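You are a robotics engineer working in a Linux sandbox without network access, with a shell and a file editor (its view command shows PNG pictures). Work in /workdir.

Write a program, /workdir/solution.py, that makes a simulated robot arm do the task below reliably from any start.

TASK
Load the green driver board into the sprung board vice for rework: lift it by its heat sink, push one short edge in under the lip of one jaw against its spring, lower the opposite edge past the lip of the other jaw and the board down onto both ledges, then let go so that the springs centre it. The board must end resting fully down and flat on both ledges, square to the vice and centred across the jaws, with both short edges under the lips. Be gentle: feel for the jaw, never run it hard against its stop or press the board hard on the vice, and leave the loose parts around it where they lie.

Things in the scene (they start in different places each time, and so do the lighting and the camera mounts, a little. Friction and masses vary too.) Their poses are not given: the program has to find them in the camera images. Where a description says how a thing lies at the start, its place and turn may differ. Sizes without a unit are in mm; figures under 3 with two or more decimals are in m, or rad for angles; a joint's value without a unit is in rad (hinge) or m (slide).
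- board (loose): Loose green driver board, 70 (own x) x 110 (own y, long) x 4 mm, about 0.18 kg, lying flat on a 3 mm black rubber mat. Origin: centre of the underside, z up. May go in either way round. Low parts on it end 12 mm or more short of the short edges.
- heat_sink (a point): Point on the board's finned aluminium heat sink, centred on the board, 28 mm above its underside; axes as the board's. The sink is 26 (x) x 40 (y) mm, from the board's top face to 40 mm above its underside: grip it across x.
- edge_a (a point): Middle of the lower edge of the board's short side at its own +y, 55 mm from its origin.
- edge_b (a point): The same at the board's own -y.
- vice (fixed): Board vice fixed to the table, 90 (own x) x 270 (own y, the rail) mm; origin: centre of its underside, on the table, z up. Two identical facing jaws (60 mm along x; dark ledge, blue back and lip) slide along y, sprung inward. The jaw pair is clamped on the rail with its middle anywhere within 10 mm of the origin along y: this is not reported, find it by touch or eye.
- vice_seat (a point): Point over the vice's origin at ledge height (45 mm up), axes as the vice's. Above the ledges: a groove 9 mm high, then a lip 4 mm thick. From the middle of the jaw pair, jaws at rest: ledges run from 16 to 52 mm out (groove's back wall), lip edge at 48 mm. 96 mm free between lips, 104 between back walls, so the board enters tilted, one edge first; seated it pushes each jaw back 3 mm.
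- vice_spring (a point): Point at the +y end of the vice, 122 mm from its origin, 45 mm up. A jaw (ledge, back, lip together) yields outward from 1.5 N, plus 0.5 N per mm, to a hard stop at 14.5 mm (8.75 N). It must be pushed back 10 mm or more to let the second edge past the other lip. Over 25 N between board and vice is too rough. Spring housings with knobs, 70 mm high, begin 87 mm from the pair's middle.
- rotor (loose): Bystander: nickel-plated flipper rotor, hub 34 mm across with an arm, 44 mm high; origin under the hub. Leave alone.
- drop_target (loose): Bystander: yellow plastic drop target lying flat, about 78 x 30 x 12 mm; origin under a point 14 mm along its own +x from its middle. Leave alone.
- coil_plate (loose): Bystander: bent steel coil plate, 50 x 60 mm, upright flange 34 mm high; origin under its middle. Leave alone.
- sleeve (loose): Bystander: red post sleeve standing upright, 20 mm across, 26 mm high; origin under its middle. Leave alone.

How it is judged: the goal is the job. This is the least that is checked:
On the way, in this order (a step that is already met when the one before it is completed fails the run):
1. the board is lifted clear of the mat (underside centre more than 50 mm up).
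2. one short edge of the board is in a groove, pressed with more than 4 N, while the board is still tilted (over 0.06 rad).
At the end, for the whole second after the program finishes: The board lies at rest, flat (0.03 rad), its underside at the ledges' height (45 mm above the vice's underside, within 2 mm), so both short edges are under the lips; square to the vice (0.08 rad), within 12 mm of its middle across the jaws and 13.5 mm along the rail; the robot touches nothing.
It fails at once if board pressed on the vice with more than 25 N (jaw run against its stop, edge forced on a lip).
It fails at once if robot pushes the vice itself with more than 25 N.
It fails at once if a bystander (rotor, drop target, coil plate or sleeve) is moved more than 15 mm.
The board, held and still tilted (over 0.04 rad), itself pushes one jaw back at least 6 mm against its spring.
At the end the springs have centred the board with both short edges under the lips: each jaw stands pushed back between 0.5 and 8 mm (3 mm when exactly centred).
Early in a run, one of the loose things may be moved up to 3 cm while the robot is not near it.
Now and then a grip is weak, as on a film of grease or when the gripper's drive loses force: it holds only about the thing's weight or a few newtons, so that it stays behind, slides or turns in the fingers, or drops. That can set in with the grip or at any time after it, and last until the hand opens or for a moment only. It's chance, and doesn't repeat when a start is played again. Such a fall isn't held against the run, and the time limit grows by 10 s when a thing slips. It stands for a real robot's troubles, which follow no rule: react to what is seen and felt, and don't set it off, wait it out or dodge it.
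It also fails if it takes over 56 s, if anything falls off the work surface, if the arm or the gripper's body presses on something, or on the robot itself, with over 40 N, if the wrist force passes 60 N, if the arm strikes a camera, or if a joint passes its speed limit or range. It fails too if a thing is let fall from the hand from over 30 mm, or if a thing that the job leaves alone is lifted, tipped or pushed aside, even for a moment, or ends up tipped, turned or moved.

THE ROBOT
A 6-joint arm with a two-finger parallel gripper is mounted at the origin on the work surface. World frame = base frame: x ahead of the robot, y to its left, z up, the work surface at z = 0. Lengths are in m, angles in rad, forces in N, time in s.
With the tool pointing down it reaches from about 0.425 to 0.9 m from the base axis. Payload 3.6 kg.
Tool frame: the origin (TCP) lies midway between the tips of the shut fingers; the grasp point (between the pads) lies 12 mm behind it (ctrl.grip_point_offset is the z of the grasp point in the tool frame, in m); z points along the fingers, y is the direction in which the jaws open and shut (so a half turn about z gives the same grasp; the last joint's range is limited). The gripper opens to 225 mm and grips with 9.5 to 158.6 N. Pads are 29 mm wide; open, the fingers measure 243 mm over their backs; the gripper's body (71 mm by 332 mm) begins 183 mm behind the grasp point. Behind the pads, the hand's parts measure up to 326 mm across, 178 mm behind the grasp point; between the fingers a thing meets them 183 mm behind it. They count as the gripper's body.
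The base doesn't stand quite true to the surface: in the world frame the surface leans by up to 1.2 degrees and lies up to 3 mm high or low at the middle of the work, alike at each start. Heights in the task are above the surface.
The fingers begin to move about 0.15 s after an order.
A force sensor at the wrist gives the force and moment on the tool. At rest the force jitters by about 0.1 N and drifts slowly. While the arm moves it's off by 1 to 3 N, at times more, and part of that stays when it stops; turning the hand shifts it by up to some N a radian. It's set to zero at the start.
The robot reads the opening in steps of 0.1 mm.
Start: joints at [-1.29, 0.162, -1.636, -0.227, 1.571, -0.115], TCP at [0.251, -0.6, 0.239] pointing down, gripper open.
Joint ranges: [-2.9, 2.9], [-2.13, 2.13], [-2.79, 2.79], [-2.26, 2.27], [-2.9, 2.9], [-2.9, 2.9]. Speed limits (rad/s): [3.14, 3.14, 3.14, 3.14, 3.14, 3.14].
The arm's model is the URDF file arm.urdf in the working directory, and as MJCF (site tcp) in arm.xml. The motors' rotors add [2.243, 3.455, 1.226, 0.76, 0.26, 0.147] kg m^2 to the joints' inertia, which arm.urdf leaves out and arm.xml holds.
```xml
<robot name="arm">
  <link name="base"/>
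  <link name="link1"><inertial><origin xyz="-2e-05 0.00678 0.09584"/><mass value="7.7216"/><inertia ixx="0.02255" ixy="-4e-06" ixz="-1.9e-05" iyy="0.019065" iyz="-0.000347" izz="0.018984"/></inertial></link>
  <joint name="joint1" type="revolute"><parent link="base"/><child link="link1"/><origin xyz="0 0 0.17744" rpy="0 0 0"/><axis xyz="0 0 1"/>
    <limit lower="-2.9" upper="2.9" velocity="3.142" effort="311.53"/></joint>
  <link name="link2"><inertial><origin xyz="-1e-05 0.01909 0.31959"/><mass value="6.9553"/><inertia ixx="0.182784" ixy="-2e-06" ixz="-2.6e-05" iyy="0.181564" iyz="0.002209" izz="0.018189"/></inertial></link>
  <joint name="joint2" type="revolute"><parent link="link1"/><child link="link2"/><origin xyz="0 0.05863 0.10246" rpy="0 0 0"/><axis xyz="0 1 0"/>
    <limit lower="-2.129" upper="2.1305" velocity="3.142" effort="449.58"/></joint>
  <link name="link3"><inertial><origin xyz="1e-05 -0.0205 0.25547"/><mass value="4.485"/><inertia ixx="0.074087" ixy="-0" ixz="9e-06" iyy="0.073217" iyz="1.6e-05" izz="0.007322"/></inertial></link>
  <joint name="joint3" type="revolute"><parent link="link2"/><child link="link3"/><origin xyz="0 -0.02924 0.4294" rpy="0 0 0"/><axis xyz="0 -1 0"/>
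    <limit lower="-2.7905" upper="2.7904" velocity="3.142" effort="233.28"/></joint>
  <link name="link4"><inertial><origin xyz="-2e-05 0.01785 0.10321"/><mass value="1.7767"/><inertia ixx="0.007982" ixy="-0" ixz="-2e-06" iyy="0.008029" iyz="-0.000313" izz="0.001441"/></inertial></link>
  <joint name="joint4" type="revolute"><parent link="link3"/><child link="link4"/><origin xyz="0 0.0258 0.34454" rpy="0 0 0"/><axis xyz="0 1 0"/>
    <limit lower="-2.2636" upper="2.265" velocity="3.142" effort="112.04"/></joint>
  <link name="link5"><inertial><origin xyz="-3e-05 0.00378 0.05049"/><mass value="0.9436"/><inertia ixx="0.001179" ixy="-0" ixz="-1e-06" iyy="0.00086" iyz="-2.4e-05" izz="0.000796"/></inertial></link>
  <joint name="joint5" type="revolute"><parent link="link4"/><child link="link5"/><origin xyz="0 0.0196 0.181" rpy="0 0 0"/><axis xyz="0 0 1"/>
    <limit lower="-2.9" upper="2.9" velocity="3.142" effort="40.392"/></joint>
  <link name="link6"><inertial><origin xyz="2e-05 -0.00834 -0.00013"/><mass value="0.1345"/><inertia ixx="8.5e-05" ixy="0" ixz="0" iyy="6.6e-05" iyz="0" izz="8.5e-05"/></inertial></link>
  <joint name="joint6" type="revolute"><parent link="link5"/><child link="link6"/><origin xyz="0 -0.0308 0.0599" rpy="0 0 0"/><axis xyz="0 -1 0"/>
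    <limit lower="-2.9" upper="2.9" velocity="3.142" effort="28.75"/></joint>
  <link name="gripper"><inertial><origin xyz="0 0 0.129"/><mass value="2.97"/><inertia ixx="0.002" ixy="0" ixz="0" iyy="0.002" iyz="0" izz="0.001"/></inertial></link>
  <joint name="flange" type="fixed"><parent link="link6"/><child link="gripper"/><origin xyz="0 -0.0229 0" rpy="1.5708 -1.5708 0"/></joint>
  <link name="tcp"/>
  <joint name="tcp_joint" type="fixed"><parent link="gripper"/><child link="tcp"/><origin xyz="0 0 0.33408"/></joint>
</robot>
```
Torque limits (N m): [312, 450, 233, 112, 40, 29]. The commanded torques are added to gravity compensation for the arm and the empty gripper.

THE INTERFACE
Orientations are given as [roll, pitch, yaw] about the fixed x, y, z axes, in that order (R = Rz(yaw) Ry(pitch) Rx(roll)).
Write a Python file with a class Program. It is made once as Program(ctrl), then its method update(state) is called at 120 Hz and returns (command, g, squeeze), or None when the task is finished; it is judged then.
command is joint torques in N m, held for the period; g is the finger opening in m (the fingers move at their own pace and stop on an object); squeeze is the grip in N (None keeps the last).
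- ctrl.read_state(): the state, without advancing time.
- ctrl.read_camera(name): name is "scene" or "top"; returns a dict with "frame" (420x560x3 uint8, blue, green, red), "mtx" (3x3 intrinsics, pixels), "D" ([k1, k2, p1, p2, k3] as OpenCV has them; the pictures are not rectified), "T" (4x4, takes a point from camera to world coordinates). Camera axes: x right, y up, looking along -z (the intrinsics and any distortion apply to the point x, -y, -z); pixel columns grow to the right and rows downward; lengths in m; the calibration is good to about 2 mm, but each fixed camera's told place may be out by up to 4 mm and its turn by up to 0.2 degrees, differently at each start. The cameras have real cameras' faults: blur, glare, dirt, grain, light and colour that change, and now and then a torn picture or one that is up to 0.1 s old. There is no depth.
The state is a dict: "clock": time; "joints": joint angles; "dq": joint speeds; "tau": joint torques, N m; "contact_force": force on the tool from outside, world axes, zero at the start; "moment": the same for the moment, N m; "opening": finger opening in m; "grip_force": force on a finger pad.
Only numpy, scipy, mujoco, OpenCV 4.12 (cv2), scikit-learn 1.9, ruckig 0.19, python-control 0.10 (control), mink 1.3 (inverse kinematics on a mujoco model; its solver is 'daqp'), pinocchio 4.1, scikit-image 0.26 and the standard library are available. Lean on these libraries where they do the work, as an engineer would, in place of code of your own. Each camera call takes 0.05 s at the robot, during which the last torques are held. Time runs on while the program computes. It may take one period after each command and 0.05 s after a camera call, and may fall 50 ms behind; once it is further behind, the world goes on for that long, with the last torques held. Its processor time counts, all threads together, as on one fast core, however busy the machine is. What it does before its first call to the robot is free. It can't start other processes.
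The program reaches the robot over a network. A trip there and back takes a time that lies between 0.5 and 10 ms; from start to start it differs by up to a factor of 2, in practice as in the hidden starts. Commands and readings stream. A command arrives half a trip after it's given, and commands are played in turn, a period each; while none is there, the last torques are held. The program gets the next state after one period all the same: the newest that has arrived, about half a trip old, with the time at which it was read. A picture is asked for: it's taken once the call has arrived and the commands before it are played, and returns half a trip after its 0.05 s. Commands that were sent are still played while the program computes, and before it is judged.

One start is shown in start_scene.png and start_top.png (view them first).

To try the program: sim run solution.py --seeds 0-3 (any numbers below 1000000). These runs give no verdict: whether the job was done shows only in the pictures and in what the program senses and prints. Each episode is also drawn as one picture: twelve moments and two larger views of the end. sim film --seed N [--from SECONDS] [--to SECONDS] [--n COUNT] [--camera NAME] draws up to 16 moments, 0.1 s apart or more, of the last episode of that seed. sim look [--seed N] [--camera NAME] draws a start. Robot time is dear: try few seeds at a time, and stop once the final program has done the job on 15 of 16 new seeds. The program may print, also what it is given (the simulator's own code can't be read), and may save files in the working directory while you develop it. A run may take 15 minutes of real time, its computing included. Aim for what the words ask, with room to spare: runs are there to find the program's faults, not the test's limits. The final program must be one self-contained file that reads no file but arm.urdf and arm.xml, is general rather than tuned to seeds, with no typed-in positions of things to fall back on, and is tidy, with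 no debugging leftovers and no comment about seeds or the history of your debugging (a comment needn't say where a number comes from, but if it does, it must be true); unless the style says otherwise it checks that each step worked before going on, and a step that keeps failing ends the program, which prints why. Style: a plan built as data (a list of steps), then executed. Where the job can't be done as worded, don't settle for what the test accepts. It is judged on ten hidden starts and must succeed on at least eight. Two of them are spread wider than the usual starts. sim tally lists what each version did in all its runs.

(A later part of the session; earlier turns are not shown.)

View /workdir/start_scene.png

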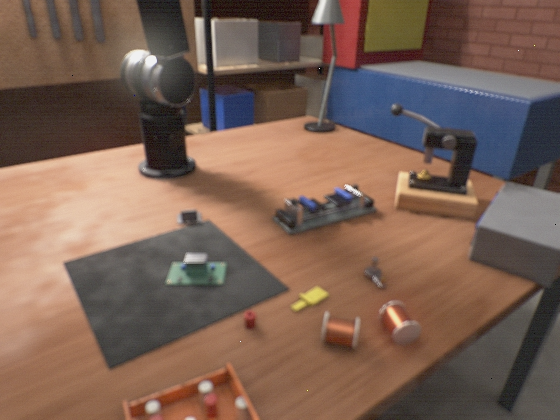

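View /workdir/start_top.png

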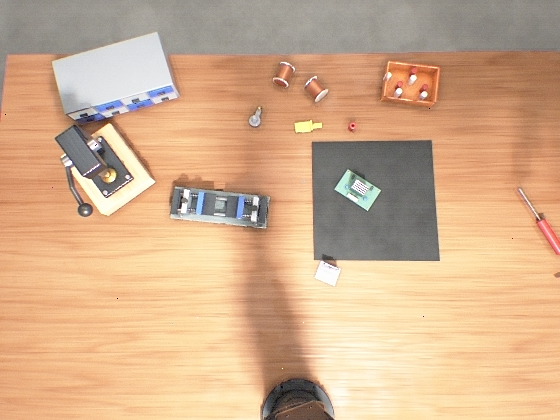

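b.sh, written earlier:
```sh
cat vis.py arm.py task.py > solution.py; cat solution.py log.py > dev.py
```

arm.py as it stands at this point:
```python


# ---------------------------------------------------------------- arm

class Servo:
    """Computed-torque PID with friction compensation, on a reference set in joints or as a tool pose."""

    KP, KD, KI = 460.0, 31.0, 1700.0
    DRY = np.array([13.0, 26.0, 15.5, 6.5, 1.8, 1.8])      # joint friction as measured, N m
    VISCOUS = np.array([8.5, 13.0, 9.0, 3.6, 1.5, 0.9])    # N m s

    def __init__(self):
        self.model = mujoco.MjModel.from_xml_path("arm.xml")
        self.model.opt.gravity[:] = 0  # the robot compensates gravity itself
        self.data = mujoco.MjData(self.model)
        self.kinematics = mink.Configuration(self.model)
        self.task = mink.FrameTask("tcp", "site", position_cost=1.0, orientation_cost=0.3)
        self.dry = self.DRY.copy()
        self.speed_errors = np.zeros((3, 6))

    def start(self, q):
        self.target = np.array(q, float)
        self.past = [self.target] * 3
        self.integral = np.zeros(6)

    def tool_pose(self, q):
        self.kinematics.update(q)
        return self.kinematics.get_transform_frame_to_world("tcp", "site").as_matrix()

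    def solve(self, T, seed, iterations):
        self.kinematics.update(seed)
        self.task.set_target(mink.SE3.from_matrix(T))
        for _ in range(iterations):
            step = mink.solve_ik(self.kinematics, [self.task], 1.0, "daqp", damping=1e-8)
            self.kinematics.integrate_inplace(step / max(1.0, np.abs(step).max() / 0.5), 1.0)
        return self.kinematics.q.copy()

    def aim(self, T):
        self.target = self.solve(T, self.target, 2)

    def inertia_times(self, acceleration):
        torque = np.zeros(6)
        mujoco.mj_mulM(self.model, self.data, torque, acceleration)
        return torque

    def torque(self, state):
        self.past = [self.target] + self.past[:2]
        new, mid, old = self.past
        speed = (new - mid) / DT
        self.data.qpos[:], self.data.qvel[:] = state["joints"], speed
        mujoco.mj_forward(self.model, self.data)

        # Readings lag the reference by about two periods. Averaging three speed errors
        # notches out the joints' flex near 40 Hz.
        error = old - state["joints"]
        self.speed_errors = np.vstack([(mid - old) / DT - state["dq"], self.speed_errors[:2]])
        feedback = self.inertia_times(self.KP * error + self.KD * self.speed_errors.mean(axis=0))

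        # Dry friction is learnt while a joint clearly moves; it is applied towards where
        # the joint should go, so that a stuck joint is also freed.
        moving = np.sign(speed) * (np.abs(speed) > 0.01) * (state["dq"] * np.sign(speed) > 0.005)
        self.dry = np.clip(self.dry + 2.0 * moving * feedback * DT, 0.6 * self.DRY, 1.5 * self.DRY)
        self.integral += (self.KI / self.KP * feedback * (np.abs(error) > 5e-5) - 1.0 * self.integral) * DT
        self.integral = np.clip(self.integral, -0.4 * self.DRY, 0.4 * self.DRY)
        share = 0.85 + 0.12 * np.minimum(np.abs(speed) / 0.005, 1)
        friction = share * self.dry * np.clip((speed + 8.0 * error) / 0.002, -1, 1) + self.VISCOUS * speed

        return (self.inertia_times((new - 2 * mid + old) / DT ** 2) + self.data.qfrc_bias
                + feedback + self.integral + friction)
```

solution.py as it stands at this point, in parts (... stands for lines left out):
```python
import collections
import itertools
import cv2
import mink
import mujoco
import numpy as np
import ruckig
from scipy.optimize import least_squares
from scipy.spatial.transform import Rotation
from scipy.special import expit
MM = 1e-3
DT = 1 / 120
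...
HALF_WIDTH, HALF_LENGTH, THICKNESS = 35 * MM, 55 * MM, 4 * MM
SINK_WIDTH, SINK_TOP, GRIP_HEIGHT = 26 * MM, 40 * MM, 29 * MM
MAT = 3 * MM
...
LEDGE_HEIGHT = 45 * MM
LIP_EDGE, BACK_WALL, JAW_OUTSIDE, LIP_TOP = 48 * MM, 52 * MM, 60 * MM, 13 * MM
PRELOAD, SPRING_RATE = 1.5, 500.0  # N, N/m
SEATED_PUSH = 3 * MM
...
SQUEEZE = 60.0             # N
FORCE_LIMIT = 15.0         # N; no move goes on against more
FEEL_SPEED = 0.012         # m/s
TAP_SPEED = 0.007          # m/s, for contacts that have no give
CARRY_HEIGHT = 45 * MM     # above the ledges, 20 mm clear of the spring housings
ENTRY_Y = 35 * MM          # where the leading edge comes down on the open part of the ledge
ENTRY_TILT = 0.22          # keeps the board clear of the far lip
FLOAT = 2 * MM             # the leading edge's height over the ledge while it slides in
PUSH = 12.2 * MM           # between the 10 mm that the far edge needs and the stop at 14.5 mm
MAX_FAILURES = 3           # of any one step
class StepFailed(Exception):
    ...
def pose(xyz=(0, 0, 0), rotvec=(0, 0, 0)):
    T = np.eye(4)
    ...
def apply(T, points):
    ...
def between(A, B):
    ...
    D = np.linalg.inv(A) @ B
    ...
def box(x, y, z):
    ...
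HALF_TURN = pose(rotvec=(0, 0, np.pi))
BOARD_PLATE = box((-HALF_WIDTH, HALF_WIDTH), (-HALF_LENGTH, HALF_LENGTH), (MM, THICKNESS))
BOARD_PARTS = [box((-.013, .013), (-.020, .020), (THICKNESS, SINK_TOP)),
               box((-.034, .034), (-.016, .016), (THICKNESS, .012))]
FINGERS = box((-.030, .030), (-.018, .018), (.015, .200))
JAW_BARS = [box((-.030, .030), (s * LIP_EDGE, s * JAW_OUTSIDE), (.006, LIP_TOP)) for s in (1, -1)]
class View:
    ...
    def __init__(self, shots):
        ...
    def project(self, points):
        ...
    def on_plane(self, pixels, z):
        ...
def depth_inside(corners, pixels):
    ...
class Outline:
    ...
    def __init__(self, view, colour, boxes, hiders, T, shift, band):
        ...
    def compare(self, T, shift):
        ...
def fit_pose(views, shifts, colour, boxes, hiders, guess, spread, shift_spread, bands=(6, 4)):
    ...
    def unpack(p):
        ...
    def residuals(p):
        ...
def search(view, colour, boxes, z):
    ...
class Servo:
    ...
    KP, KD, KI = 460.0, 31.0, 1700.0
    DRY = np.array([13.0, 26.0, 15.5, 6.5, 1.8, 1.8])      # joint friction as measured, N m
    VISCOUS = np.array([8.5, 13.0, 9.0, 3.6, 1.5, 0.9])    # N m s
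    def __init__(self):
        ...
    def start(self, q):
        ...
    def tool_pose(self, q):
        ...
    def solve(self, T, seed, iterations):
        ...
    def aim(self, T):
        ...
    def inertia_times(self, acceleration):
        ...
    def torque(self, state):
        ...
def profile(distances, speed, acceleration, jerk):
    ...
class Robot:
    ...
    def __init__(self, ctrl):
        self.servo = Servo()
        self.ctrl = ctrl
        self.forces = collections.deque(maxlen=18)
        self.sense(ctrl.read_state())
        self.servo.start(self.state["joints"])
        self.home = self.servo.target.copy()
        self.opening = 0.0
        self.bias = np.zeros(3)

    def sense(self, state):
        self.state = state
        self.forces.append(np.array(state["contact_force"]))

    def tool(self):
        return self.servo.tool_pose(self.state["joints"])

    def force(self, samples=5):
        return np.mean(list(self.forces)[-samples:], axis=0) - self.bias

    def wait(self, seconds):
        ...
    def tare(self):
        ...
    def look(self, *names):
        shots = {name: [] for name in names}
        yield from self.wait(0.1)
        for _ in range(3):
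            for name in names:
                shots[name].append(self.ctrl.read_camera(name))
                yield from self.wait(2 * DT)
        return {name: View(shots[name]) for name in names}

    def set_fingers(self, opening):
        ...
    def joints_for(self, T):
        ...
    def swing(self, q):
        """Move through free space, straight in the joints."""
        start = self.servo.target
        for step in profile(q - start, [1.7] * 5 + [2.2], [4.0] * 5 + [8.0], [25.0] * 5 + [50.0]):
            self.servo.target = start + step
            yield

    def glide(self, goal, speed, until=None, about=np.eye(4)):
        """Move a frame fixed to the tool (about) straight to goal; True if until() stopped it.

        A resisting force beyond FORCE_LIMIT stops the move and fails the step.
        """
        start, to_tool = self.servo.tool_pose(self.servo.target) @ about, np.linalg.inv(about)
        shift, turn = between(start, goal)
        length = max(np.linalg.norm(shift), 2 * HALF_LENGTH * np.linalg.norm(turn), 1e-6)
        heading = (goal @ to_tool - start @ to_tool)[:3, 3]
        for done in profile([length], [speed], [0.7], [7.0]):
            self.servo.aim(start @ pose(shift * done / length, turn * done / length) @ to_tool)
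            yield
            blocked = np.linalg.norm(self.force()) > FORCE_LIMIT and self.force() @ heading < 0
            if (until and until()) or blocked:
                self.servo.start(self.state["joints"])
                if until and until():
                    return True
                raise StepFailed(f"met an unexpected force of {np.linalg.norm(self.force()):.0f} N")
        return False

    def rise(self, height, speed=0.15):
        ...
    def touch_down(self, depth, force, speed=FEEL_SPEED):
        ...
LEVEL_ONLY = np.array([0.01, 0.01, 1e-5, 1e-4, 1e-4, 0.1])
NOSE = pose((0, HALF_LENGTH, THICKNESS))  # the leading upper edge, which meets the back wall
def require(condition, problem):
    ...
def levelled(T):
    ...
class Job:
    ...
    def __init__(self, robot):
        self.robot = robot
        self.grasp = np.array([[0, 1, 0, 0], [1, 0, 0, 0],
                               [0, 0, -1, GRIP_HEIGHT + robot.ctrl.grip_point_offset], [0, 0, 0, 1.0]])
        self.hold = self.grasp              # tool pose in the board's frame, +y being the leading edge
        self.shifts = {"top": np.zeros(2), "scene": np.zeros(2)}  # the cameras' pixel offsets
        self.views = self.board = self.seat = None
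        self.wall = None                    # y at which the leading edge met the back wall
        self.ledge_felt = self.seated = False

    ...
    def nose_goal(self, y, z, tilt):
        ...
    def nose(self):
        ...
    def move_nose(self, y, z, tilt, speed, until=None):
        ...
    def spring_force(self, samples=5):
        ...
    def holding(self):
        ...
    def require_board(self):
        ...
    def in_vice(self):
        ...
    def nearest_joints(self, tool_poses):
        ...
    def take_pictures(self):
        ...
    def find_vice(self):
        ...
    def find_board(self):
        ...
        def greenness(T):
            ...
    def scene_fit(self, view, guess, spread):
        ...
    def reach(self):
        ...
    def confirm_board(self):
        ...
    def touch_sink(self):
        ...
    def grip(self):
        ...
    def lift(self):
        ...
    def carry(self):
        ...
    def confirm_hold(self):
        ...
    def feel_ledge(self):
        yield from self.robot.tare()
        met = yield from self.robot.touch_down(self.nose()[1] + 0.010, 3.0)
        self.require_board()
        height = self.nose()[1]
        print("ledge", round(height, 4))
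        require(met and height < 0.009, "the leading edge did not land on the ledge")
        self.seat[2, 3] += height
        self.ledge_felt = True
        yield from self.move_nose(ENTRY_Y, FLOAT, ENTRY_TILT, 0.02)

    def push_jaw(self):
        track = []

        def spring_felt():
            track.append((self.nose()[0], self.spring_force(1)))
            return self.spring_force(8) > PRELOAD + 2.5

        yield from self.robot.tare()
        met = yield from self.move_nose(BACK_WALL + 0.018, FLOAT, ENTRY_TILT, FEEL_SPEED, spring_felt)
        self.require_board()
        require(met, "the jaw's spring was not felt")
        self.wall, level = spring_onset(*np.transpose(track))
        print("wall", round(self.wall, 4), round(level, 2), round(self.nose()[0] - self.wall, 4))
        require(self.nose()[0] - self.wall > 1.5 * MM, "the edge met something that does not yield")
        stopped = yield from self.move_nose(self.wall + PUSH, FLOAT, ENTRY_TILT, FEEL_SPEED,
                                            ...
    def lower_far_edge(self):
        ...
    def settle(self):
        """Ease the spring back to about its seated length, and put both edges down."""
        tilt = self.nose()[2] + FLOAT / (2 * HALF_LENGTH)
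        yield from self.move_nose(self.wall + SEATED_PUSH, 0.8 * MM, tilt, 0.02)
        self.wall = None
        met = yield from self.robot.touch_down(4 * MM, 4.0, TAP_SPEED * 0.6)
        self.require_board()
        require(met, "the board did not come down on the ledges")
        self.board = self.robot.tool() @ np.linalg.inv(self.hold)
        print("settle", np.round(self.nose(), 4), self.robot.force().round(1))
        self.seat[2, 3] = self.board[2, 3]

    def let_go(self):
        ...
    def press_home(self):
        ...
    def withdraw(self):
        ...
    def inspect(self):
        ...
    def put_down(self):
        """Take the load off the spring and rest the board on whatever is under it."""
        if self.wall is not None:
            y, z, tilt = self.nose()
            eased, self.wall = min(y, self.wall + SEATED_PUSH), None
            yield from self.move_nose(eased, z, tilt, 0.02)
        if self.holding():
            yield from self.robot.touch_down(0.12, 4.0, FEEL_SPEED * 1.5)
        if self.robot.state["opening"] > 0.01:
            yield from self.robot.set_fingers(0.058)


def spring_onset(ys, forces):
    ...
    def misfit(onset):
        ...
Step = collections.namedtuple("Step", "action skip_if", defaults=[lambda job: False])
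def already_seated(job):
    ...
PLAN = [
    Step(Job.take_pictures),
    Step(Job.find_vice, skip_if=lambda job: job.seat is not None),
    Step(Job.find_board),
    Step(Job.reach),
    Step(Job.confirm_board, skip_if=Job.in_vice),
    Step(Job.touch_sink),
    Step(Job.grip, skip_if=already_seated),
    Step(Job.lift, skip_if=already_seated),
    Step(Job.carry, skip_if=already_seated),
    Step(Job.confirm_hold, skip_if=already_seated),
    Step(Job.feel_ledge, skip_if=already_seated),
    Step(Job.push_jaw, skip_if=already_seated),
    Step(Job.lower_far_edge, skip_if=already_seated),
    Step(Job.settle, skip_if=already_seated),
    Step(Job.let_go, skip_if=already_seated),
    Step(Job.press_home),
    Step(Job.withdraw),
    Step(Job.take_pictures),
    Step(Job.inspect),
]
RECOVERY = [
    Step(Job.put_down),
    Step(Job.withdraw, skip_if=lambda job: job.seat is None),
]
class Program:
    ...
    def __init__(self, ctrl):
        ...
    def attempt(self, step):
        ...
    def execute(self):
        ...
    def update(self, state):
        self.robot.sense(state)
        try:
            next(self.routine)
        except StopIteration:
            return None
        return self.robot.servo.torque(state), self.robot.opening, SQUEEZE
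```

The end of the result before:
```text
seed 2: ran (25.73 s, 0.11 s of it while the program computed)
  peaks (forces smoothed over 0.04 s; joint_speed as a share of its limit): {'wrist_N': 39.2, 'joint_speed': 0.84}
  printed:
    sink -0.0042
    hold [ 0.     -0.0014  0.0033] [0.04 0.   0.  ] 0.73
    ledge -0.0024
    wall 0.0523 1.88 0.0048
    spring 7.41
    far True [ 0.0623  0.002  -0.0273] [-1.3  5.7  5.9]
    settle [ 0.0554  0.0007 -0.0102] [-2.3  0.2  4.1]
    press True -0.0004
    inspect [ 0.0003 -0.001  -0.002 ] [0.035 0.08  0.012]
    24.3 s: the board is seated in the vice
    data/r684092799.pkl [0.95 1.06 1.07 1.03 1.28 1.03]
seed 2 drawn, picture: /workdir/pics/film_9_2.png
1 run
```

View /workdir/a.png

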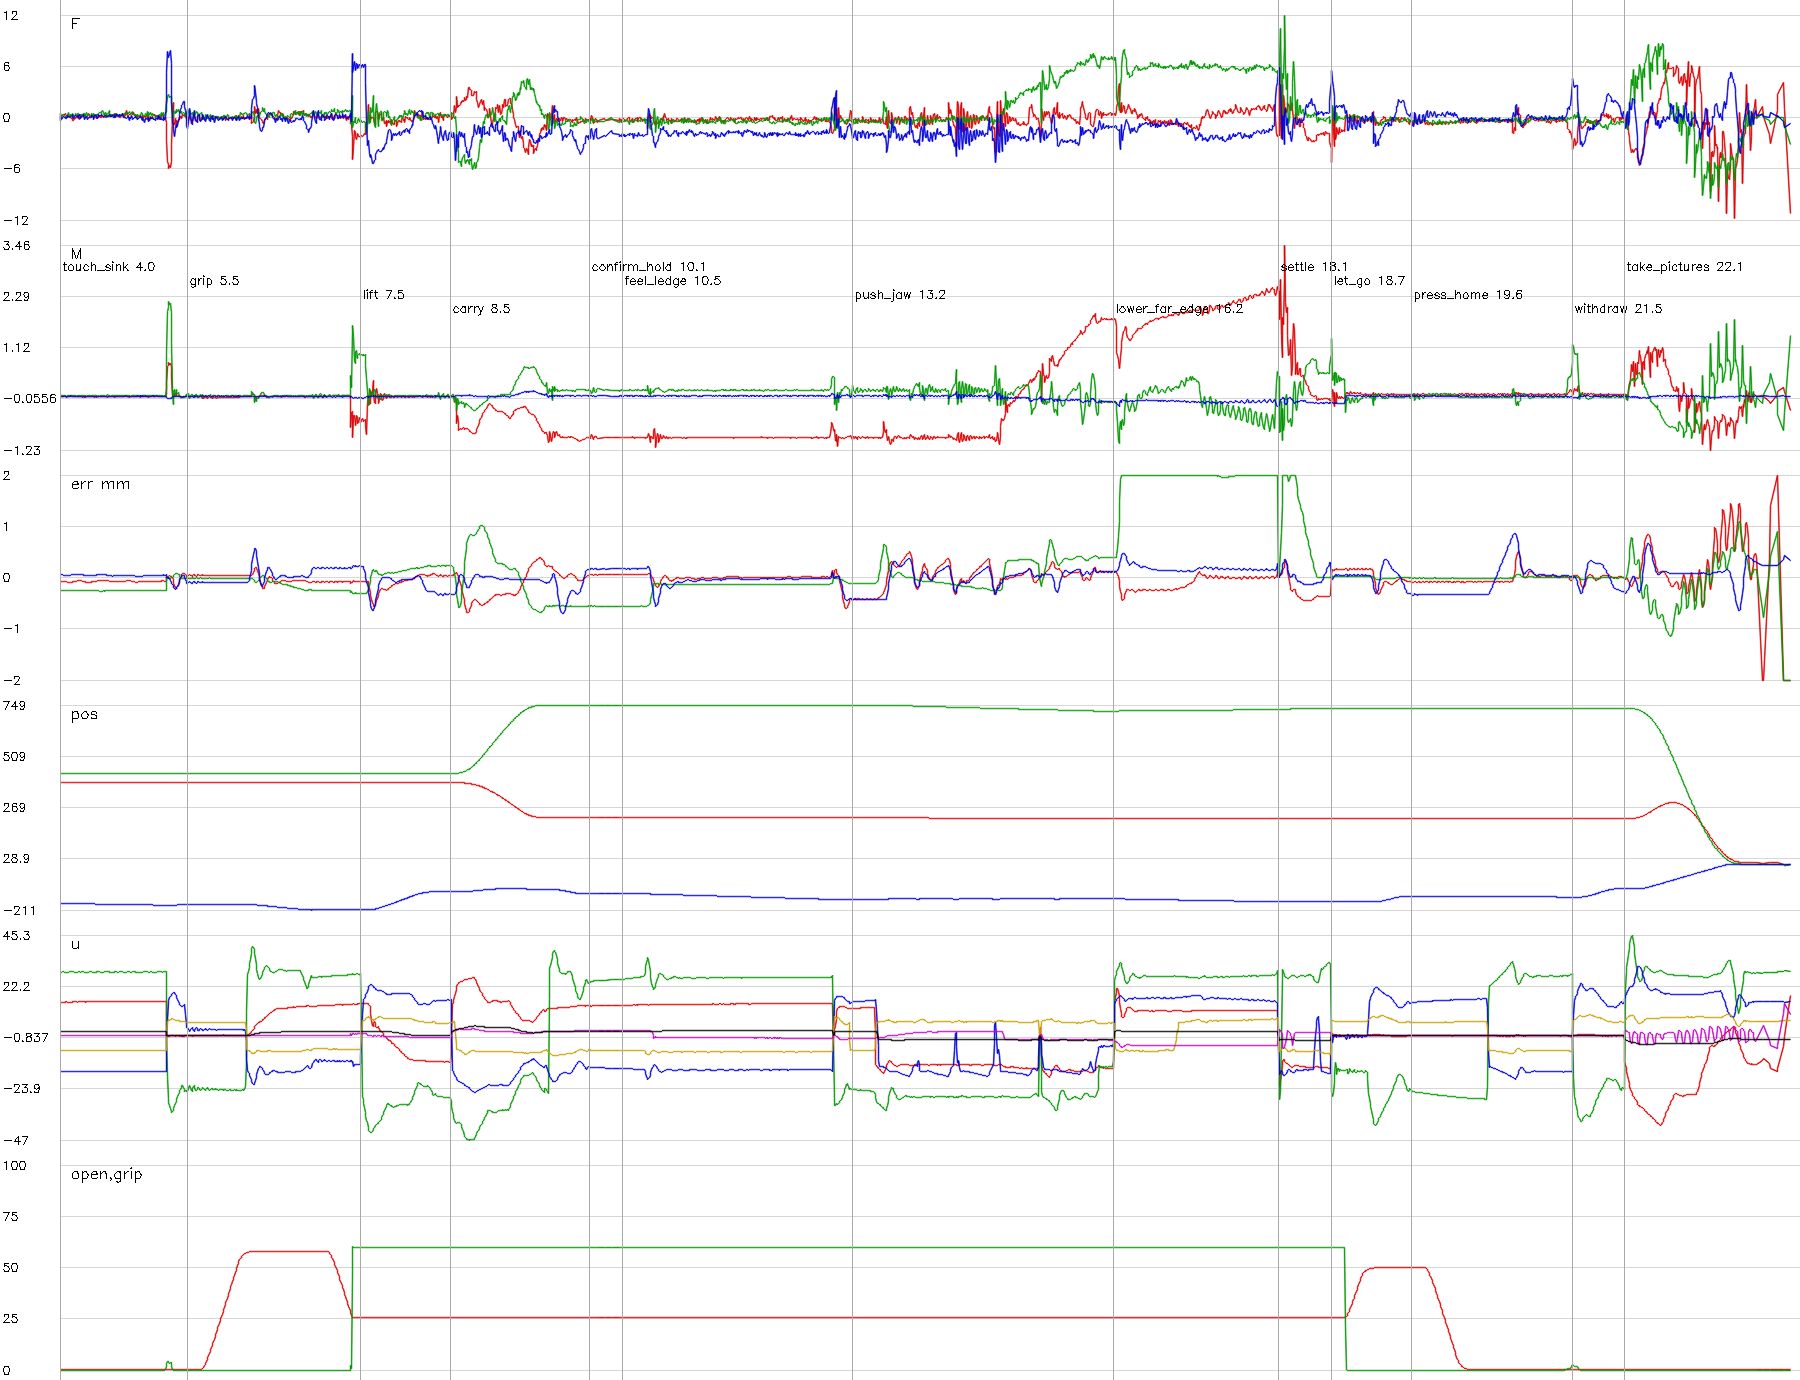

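```bash
cd /workdir; python - <<'E'
s=open('arm.py').read()
s=s.replace("""        self.speed_errors = np.zeros((3, 6))
""","""        self.speed_errors = np.zeros((3, 6))
        self.learning = False  # friction can only be told from load in free space
""")
s=s.replace("""    def torque(self, state):
""","""    def torque(self, state, load):
        \"\"\"Joint torques that follow the reference against the force load on the tool.\"\"\"
""")
s=s.replace("        self.dry = np.clip(self.dry + 2.0 * moving * feedback * DT, 0.6 * self.DRY, 1.5 * self.DRY)\n","        if self.learning:\n            self.dry = np.clip(self.dry + 3.0 * moving * feedback * DT, 0.6 * self.DRY, 1.4 * self.DRY)\n")
s=s.replace("""        return (self.inertia_times((new""","""        jacobian = np.zeros((3, 6))
        mujoco.mj_jacSite(self.model, self.data, jacobian, None, self.model.site("tcp").id)
        return (self.inertia_times((new""").replace("+ feedback + self.integral + friction)","+ feedback + self.integral + friction - jacobian.T @ load)")
open('arm.py','w').write(s)
s=open('task.py').read()
s=s.replace("""        self.bias = np.zeros(3)

""","""        self.bias = np.zeros(3)
        self.load_axis = np.zeros(3)  # the force felt along this axis is fed forward
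        self.resting = True           # no torque: friction holds the arm through pauses for pictures

""",1)
s=s.replace("""    def tool(self):""","""    def command(self):
        load = self.load_axis * (self.load_axis @ self.force(18))
        torque = np.zeros(6) if self.resting else self.servo.torque(self.state, load)
        return torque, self.opening, SQUEEZE

    def wake(self):
        if self.resting:
            self.servo.start(self.state["joints"])
            self.resting = False

    def tool(self):""")
s=s.replace("""        yield from self.wait(0.1)
        for _ in range(3):""","""        yield from self.wait(0.1)
        self.resting = True
        yield from self.wait(0.05)
        for _ in range(3):""")
s=s.replace("""        start = self.servo.target
        for step""","""        self.wake()
        start, self.servo.learning = self.servo.target, True
        for step""").replace("""            self.servo.target = start + step
            yield
""","""            self.servo.target = start + step
            yield
        self.servo.learning = False
""")
s=s.replace("        start, to_tool =","        self.wake()\n        start, to_tool =")
s=s.replace("        return self.robot.servo.torque(state), self.robot.opening, SQUEEZE","        return self.robot.command()")
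s=s.replace("""        yield from self.robot.tare()
        met = yield from self.move_nose(BACK""","""        yield from self.robot.tare()
        self.robot.load_axis = self.seat[:3, 1]
        met = yield from self.move_nose(BACK""")
s=s.replace("""        self.wall = None
        met =""","""        self.wall, self.robot.load_axis = None, np.zeros(3)
        met =""")
s=s.replace("""        if self.holding():
            yield from self.robot.touch""","""        self.robot.load_axis = np.zeros(3)
        if self.holding():
            yield from self.robot.touch""")
open('task.py','w').write(s)
E
sh b.sh; sim run dev.py --seeds 0-3 | tee o.txt; python pl.py $(grep -o 'data/r[0-9]*.pkl' o.txt|head -1) 4 26
```

View /workdir/a.png

```text
seed 0: ran (28.64 s, 0.23 s of it while the program computed)
  peaks (forces smoothed over 0.04 s; joint_speed as a share of its limit): {'wrist_N': 10.88, 'joint_speed': 0.66}
  printed:
    sink -0.0033
    hold [0.     0.0001 0.0051] [0.046 0.    0.   ] 0.75
    ledge -0.0019
    wall 0.0523 1.81 0.005
    spring 7.7
    far True [ 0.0643  0.0022 -0.0151] [0.  6.5 5.7]
    settle [0.0556 0.0007 0.0027] [-0.9  0.2  3.6]
    press True -0.0003
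    24.1 s: inspect failed: the board is not lying face up in clear view
    25.1 s: find_board failed: the board is not lying face up in clear view
    26.1 s: find_board failed: the board is not lying face up in clear view
    27.2 s: find_board failed: the board is not lying face up in clear view
    Giving up: find_board keeps failing
    data/r774469806.pkl [1.02 1.08 1.07 1.05 1.01 1.04]
seed 1: ran (40.73 s, 0.18 s of it while the program computed)
  peaks (forces smoothed over 0.04 s; joint_speed as a share of its limit): {'wrist_N': 11.12, 'joint_speed': 0.56}
  printed:
    sink 0.005
    hold [ 0.      0.0009 -0.0079] [ 0.008 -0.     0.   ] 0.78
    ledge 0.0054
    wall 0.0525 1.91 0.0046
    spring 7.56
    far True [ 0.0648  0.0024 -0.0339] [-5.1  5.8  5. ]
    settle [ 0.056   0.0006 -0.0166] [-0.1  0.9  7.5]
    press True -0.0006
    inspect [ 0.0006  0.0002 -0.0022] [ 0.16   0.017 -0.041]
    22.4 s: inspect failed: the board does not lie square and centred in the vice
    sink 0.0033
    press True 0.0003
    inspect [ 0.0007  0.0001 -0.0022] [ 0.155  0.011 -0.04 ]
    30.9 s: inspect failed: the board does not lie square and centred in the vice
    sink 0.0033
    press True 0.0004
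    inspect [ 0.0006  0.0001 -0.0022] [ 0.157  0.011 -0.041]
    39.3 s: inspect failed: the board does not lie square and centred in the vice
    Giving up: inspect keeps failing
    data/r792664968.pkl [1.   1.1  1.07 1.03 0.91 1.03]
seed 2: ran (43.96 s, 0.14 s of it while the program computed)
  peaks (forces smoothed over 0.04 s; joint_speed as a share of its limit): {'wrist_N': 10.5, 'joint_speed': 0.7}
  printed:
    sink -0.0039
    hold [ 0.     -0.0011  0.0031] [0.034 0.    0.   ] 0.72
    ledge -0.0045
    wall 0.0571 2.81 0.003
    spring 8.24
    far True [0.0693 0.0022 0.2199] [1.4 8.  5.3]
    16.9 s: lower_far_edge failed: the far edge did not get past the lip onto its ledge
    sink 0.002
    hold [0.     0.0034 0.002 ] [ 0.02  0.   -0.  ] 0.79
    ledge 0.0063
    wall 0.0483 1.49 0.0058
    spring 7.1
    far True [ 0.0602  0.0024 -0.0673] [-1.7  7.2  5.2]
    settle [ 0.0515  0.0011 -0.0494] [ 2.  -0.3  3.9]
    press True -0.0027
    inspect [-0.     -0.0017 -0.005 ] [0.03  0.081 0.016]
    42.5 s: the board is seated in the vice
    data/r805725175.pkl [1.   1.07 1.07 1.02 0.97 1.03]
seed 3: ran (42.23 s, 0.35 s of it while the program computed)
  peaks (forces smoothed over 0.04 s; joint_speed as a share of its limit): {'wrist_N': 11.45, 'joint_speed': 0.7}
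  printed:
    sink 0.0035
    hold [ 0.     -0.0008 -0.0063] [-0.011  0.     0.   ] 0.8
    ledge 0.0026
    wall 0.0507 1.78 0.0052
    spring 7.51
    far True [ 0.063   0.0022 -0.0272] [-4.9  6.2  5.3]
    settle [ 0.0539  0.0006 -0.0091] [-1.7 -0.4  4. ]
    press True -0.0009
    inspect [ 0.0005 -0.      0.0011] [ 0.107 -0.118 -0.012]
    23.1 s: inspect failed: the board does not lie square and centred in the vice
    sink 0.0001
    press True 0.0007
    inspect [0.0005 0.0004 0.0012] [ 0.11  -0.124 -0.014]
    32.0 s: inspect failed: the board does not lie square and centred in the vice
    sink 0.0002
    press True 0.0006
    inspect [0.0006 0.0003 0.0019] [ 0.114 -0.139 -0.011]
    40.7 s: inspect failed: the board does not lie square and centred in the vice
    Giving up: inspect keeps failing
    data/r794485914.pkl [1.   1.1  1.08 1.03 0.91 1.03]
seed 0 drawn, picture: /workdir/pics/film_13_0.png
seed 1 drawn, picture: /workdir/pics/film_13_1.png
seed 2 drawn, picture: /workdir/pics/film_13_2.png
seed 3 drawn, picture: /workdir/pics/film_13_3.png
4 run
```

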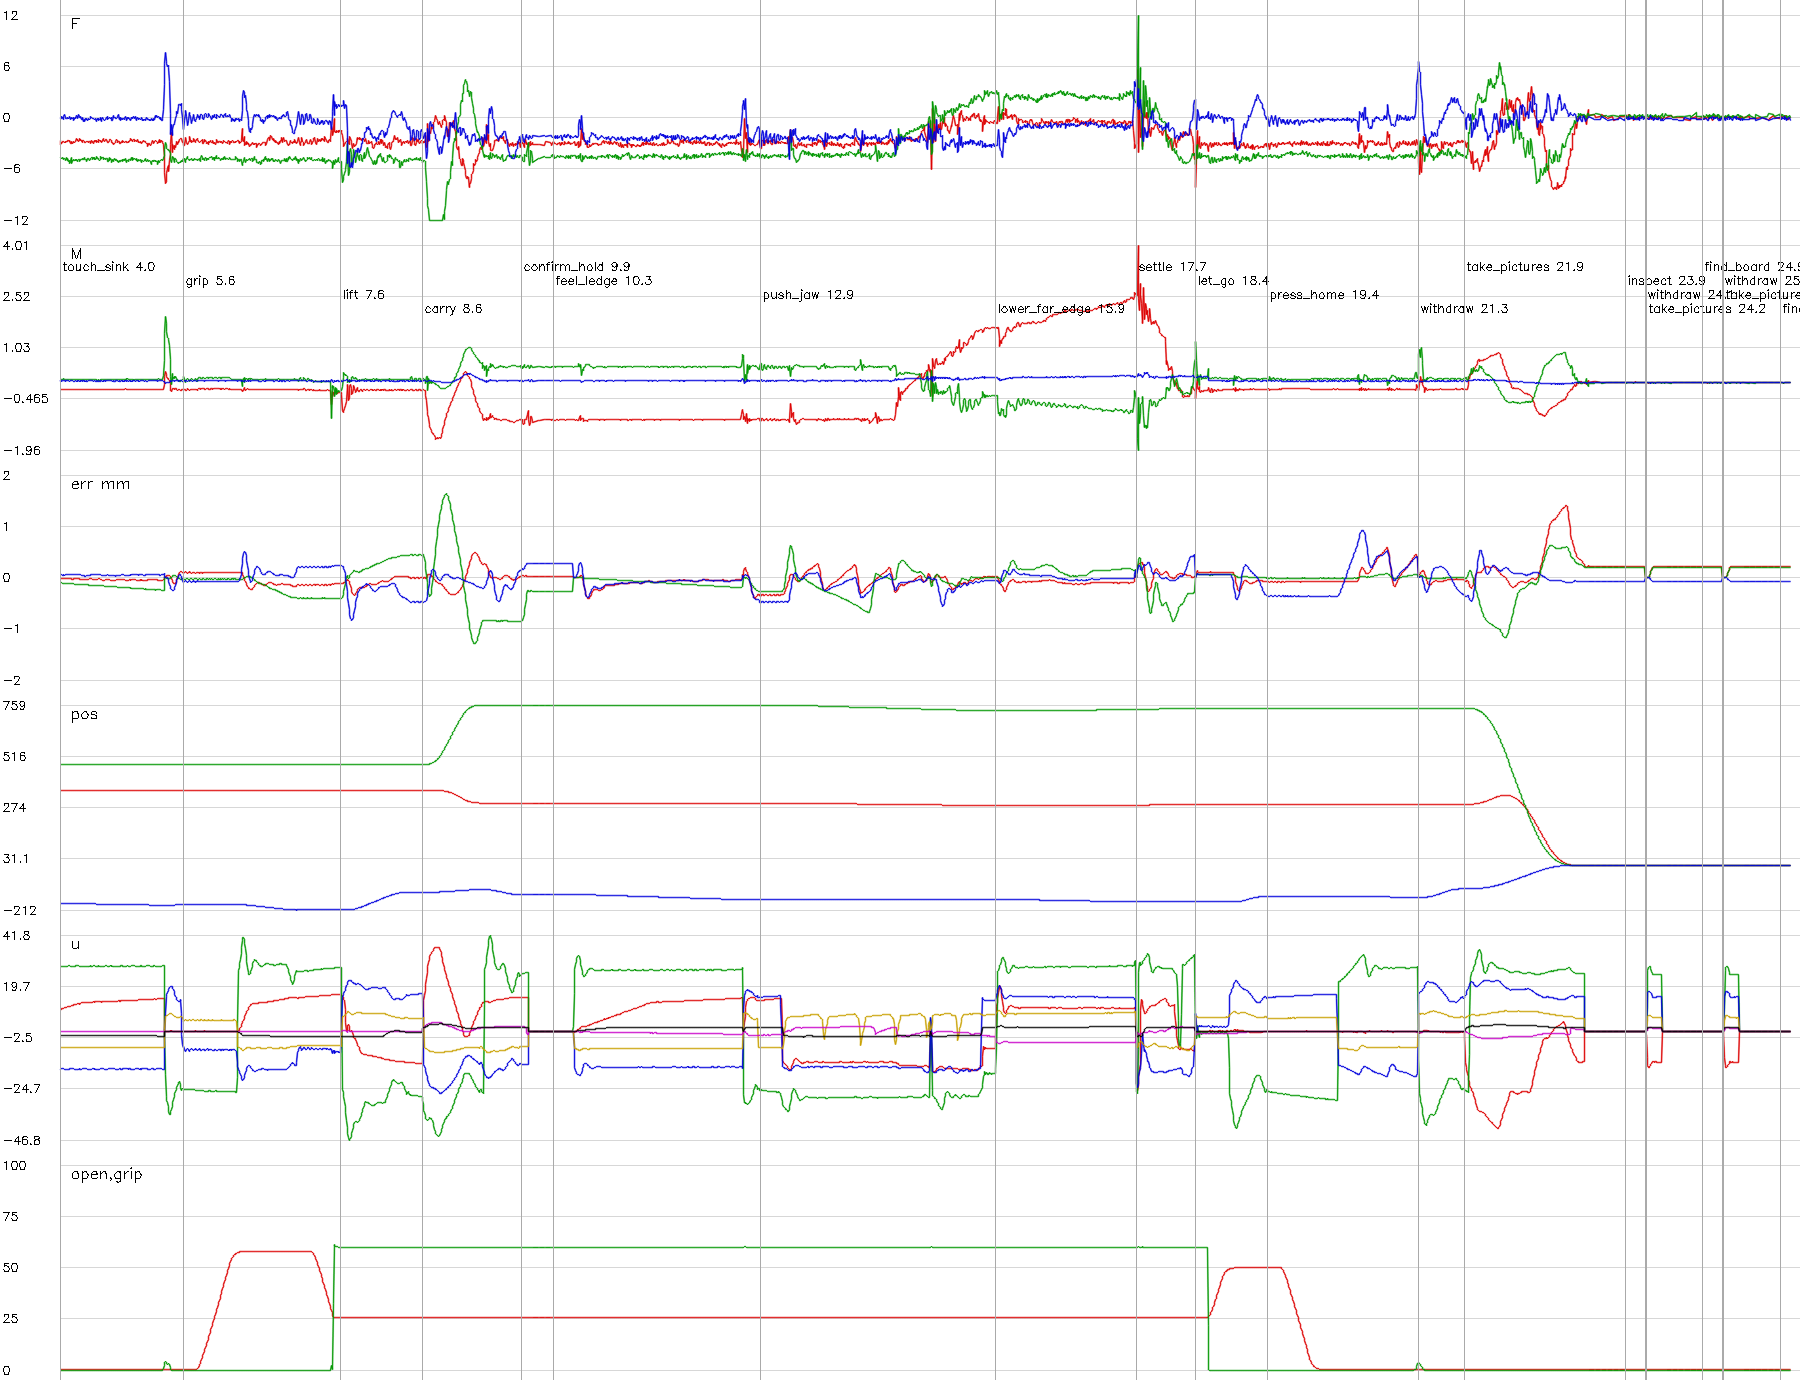

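```bash
cd /workdir; python pl.py data/r805725175.pkl 11 20; cat > sh.py <<'E'
import pickle,sys
exec(open('solution.py').read())
def views(p):
    return {n:View([s for m,s in p['shots'] if m==n]) for n in {m for m,_ in p['shots']}}
def crop(p,n,T,ov=None,r=45,k=4):
    v=views(p)[n]; im=np.median([s['frame'] for m,s in p['shots'] if m==n],0).astype(np.uint8)
    c=v.project(T[:3,3]).astype(int); o=c-r
    f=lambda a:cv2.resize(a[o[1]:o[1]+2*r,o[0]:o[0]+2*r],None,fx=k,fy=k,interpolation=cv2.INTER_CUBIC)
    a=f(im); g=cv2.cvtColor(f(np.clip(v.maps['green']*5,0,255).astype(np.uint8)),8)
    if ov is not None:
        h=cv2.convexHull(((v.project(apply(ov,BOARD_PLATE))+p['shifts'][n]-o+.5)*k).astype(np.int32)); cv2.polylines(g,[h],True,(0,0,255))
    return np.hstack([a,g])
if __name__=='__main__':
  rows=[]
  for f,i in [('774469806',3),('792664968',3),('794485914',3),('805725175',3)]:
    pics=pickle.load(open('data/r%s.pkl'%f,'rb'))[1]; print([(p['tag'],round(p['t'],1)) for p in pics]); p=pics[i]
    rows.append(np.hstack([crop(p,n,p['seat'],p['seat']) for n in ('top','scene')]))
  cv2.imwrite('b.png',np.vstack(rows))
E
python sh.py
```

View /workdir/a.png

View /workdir/b.png

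```text
[('take_pictures', 0.6), ('confirm_board', 2.7), ('confirm_hold', 10.2), ('take_pictures', 23.9), ('take_pictures', 24.9), ('take_pictures', 25.9), ('take_pictures', 26.9)]
[('take_pictures', 0.6), ('confirm_board', 2.5), ('confirm_hold', 9.1), ('take_pictures', 22.2), ('take_pictures', 23.1), ('take_pictures', 30.6), ('take_pictures', 31.6), ('take_pictures', 39.0)]
[('take_pictures', 0.7), ('confirm_board', 2.6), ('confirm_hold', 9.5), ('take_pictures', 22.8), ('take_pictures', 23.8), ('take_pictures', 31.7), ('take_pictures', 32.7), ('take_pictures', 40.5)]
[('take_pictures', 0.6), ('confirm_board', 2.7), ('confirm_hold', 10.6), ('take_pictures', 20.6), ('confirm_hold', 28.8), ('take_pictures', 42.3)]
```

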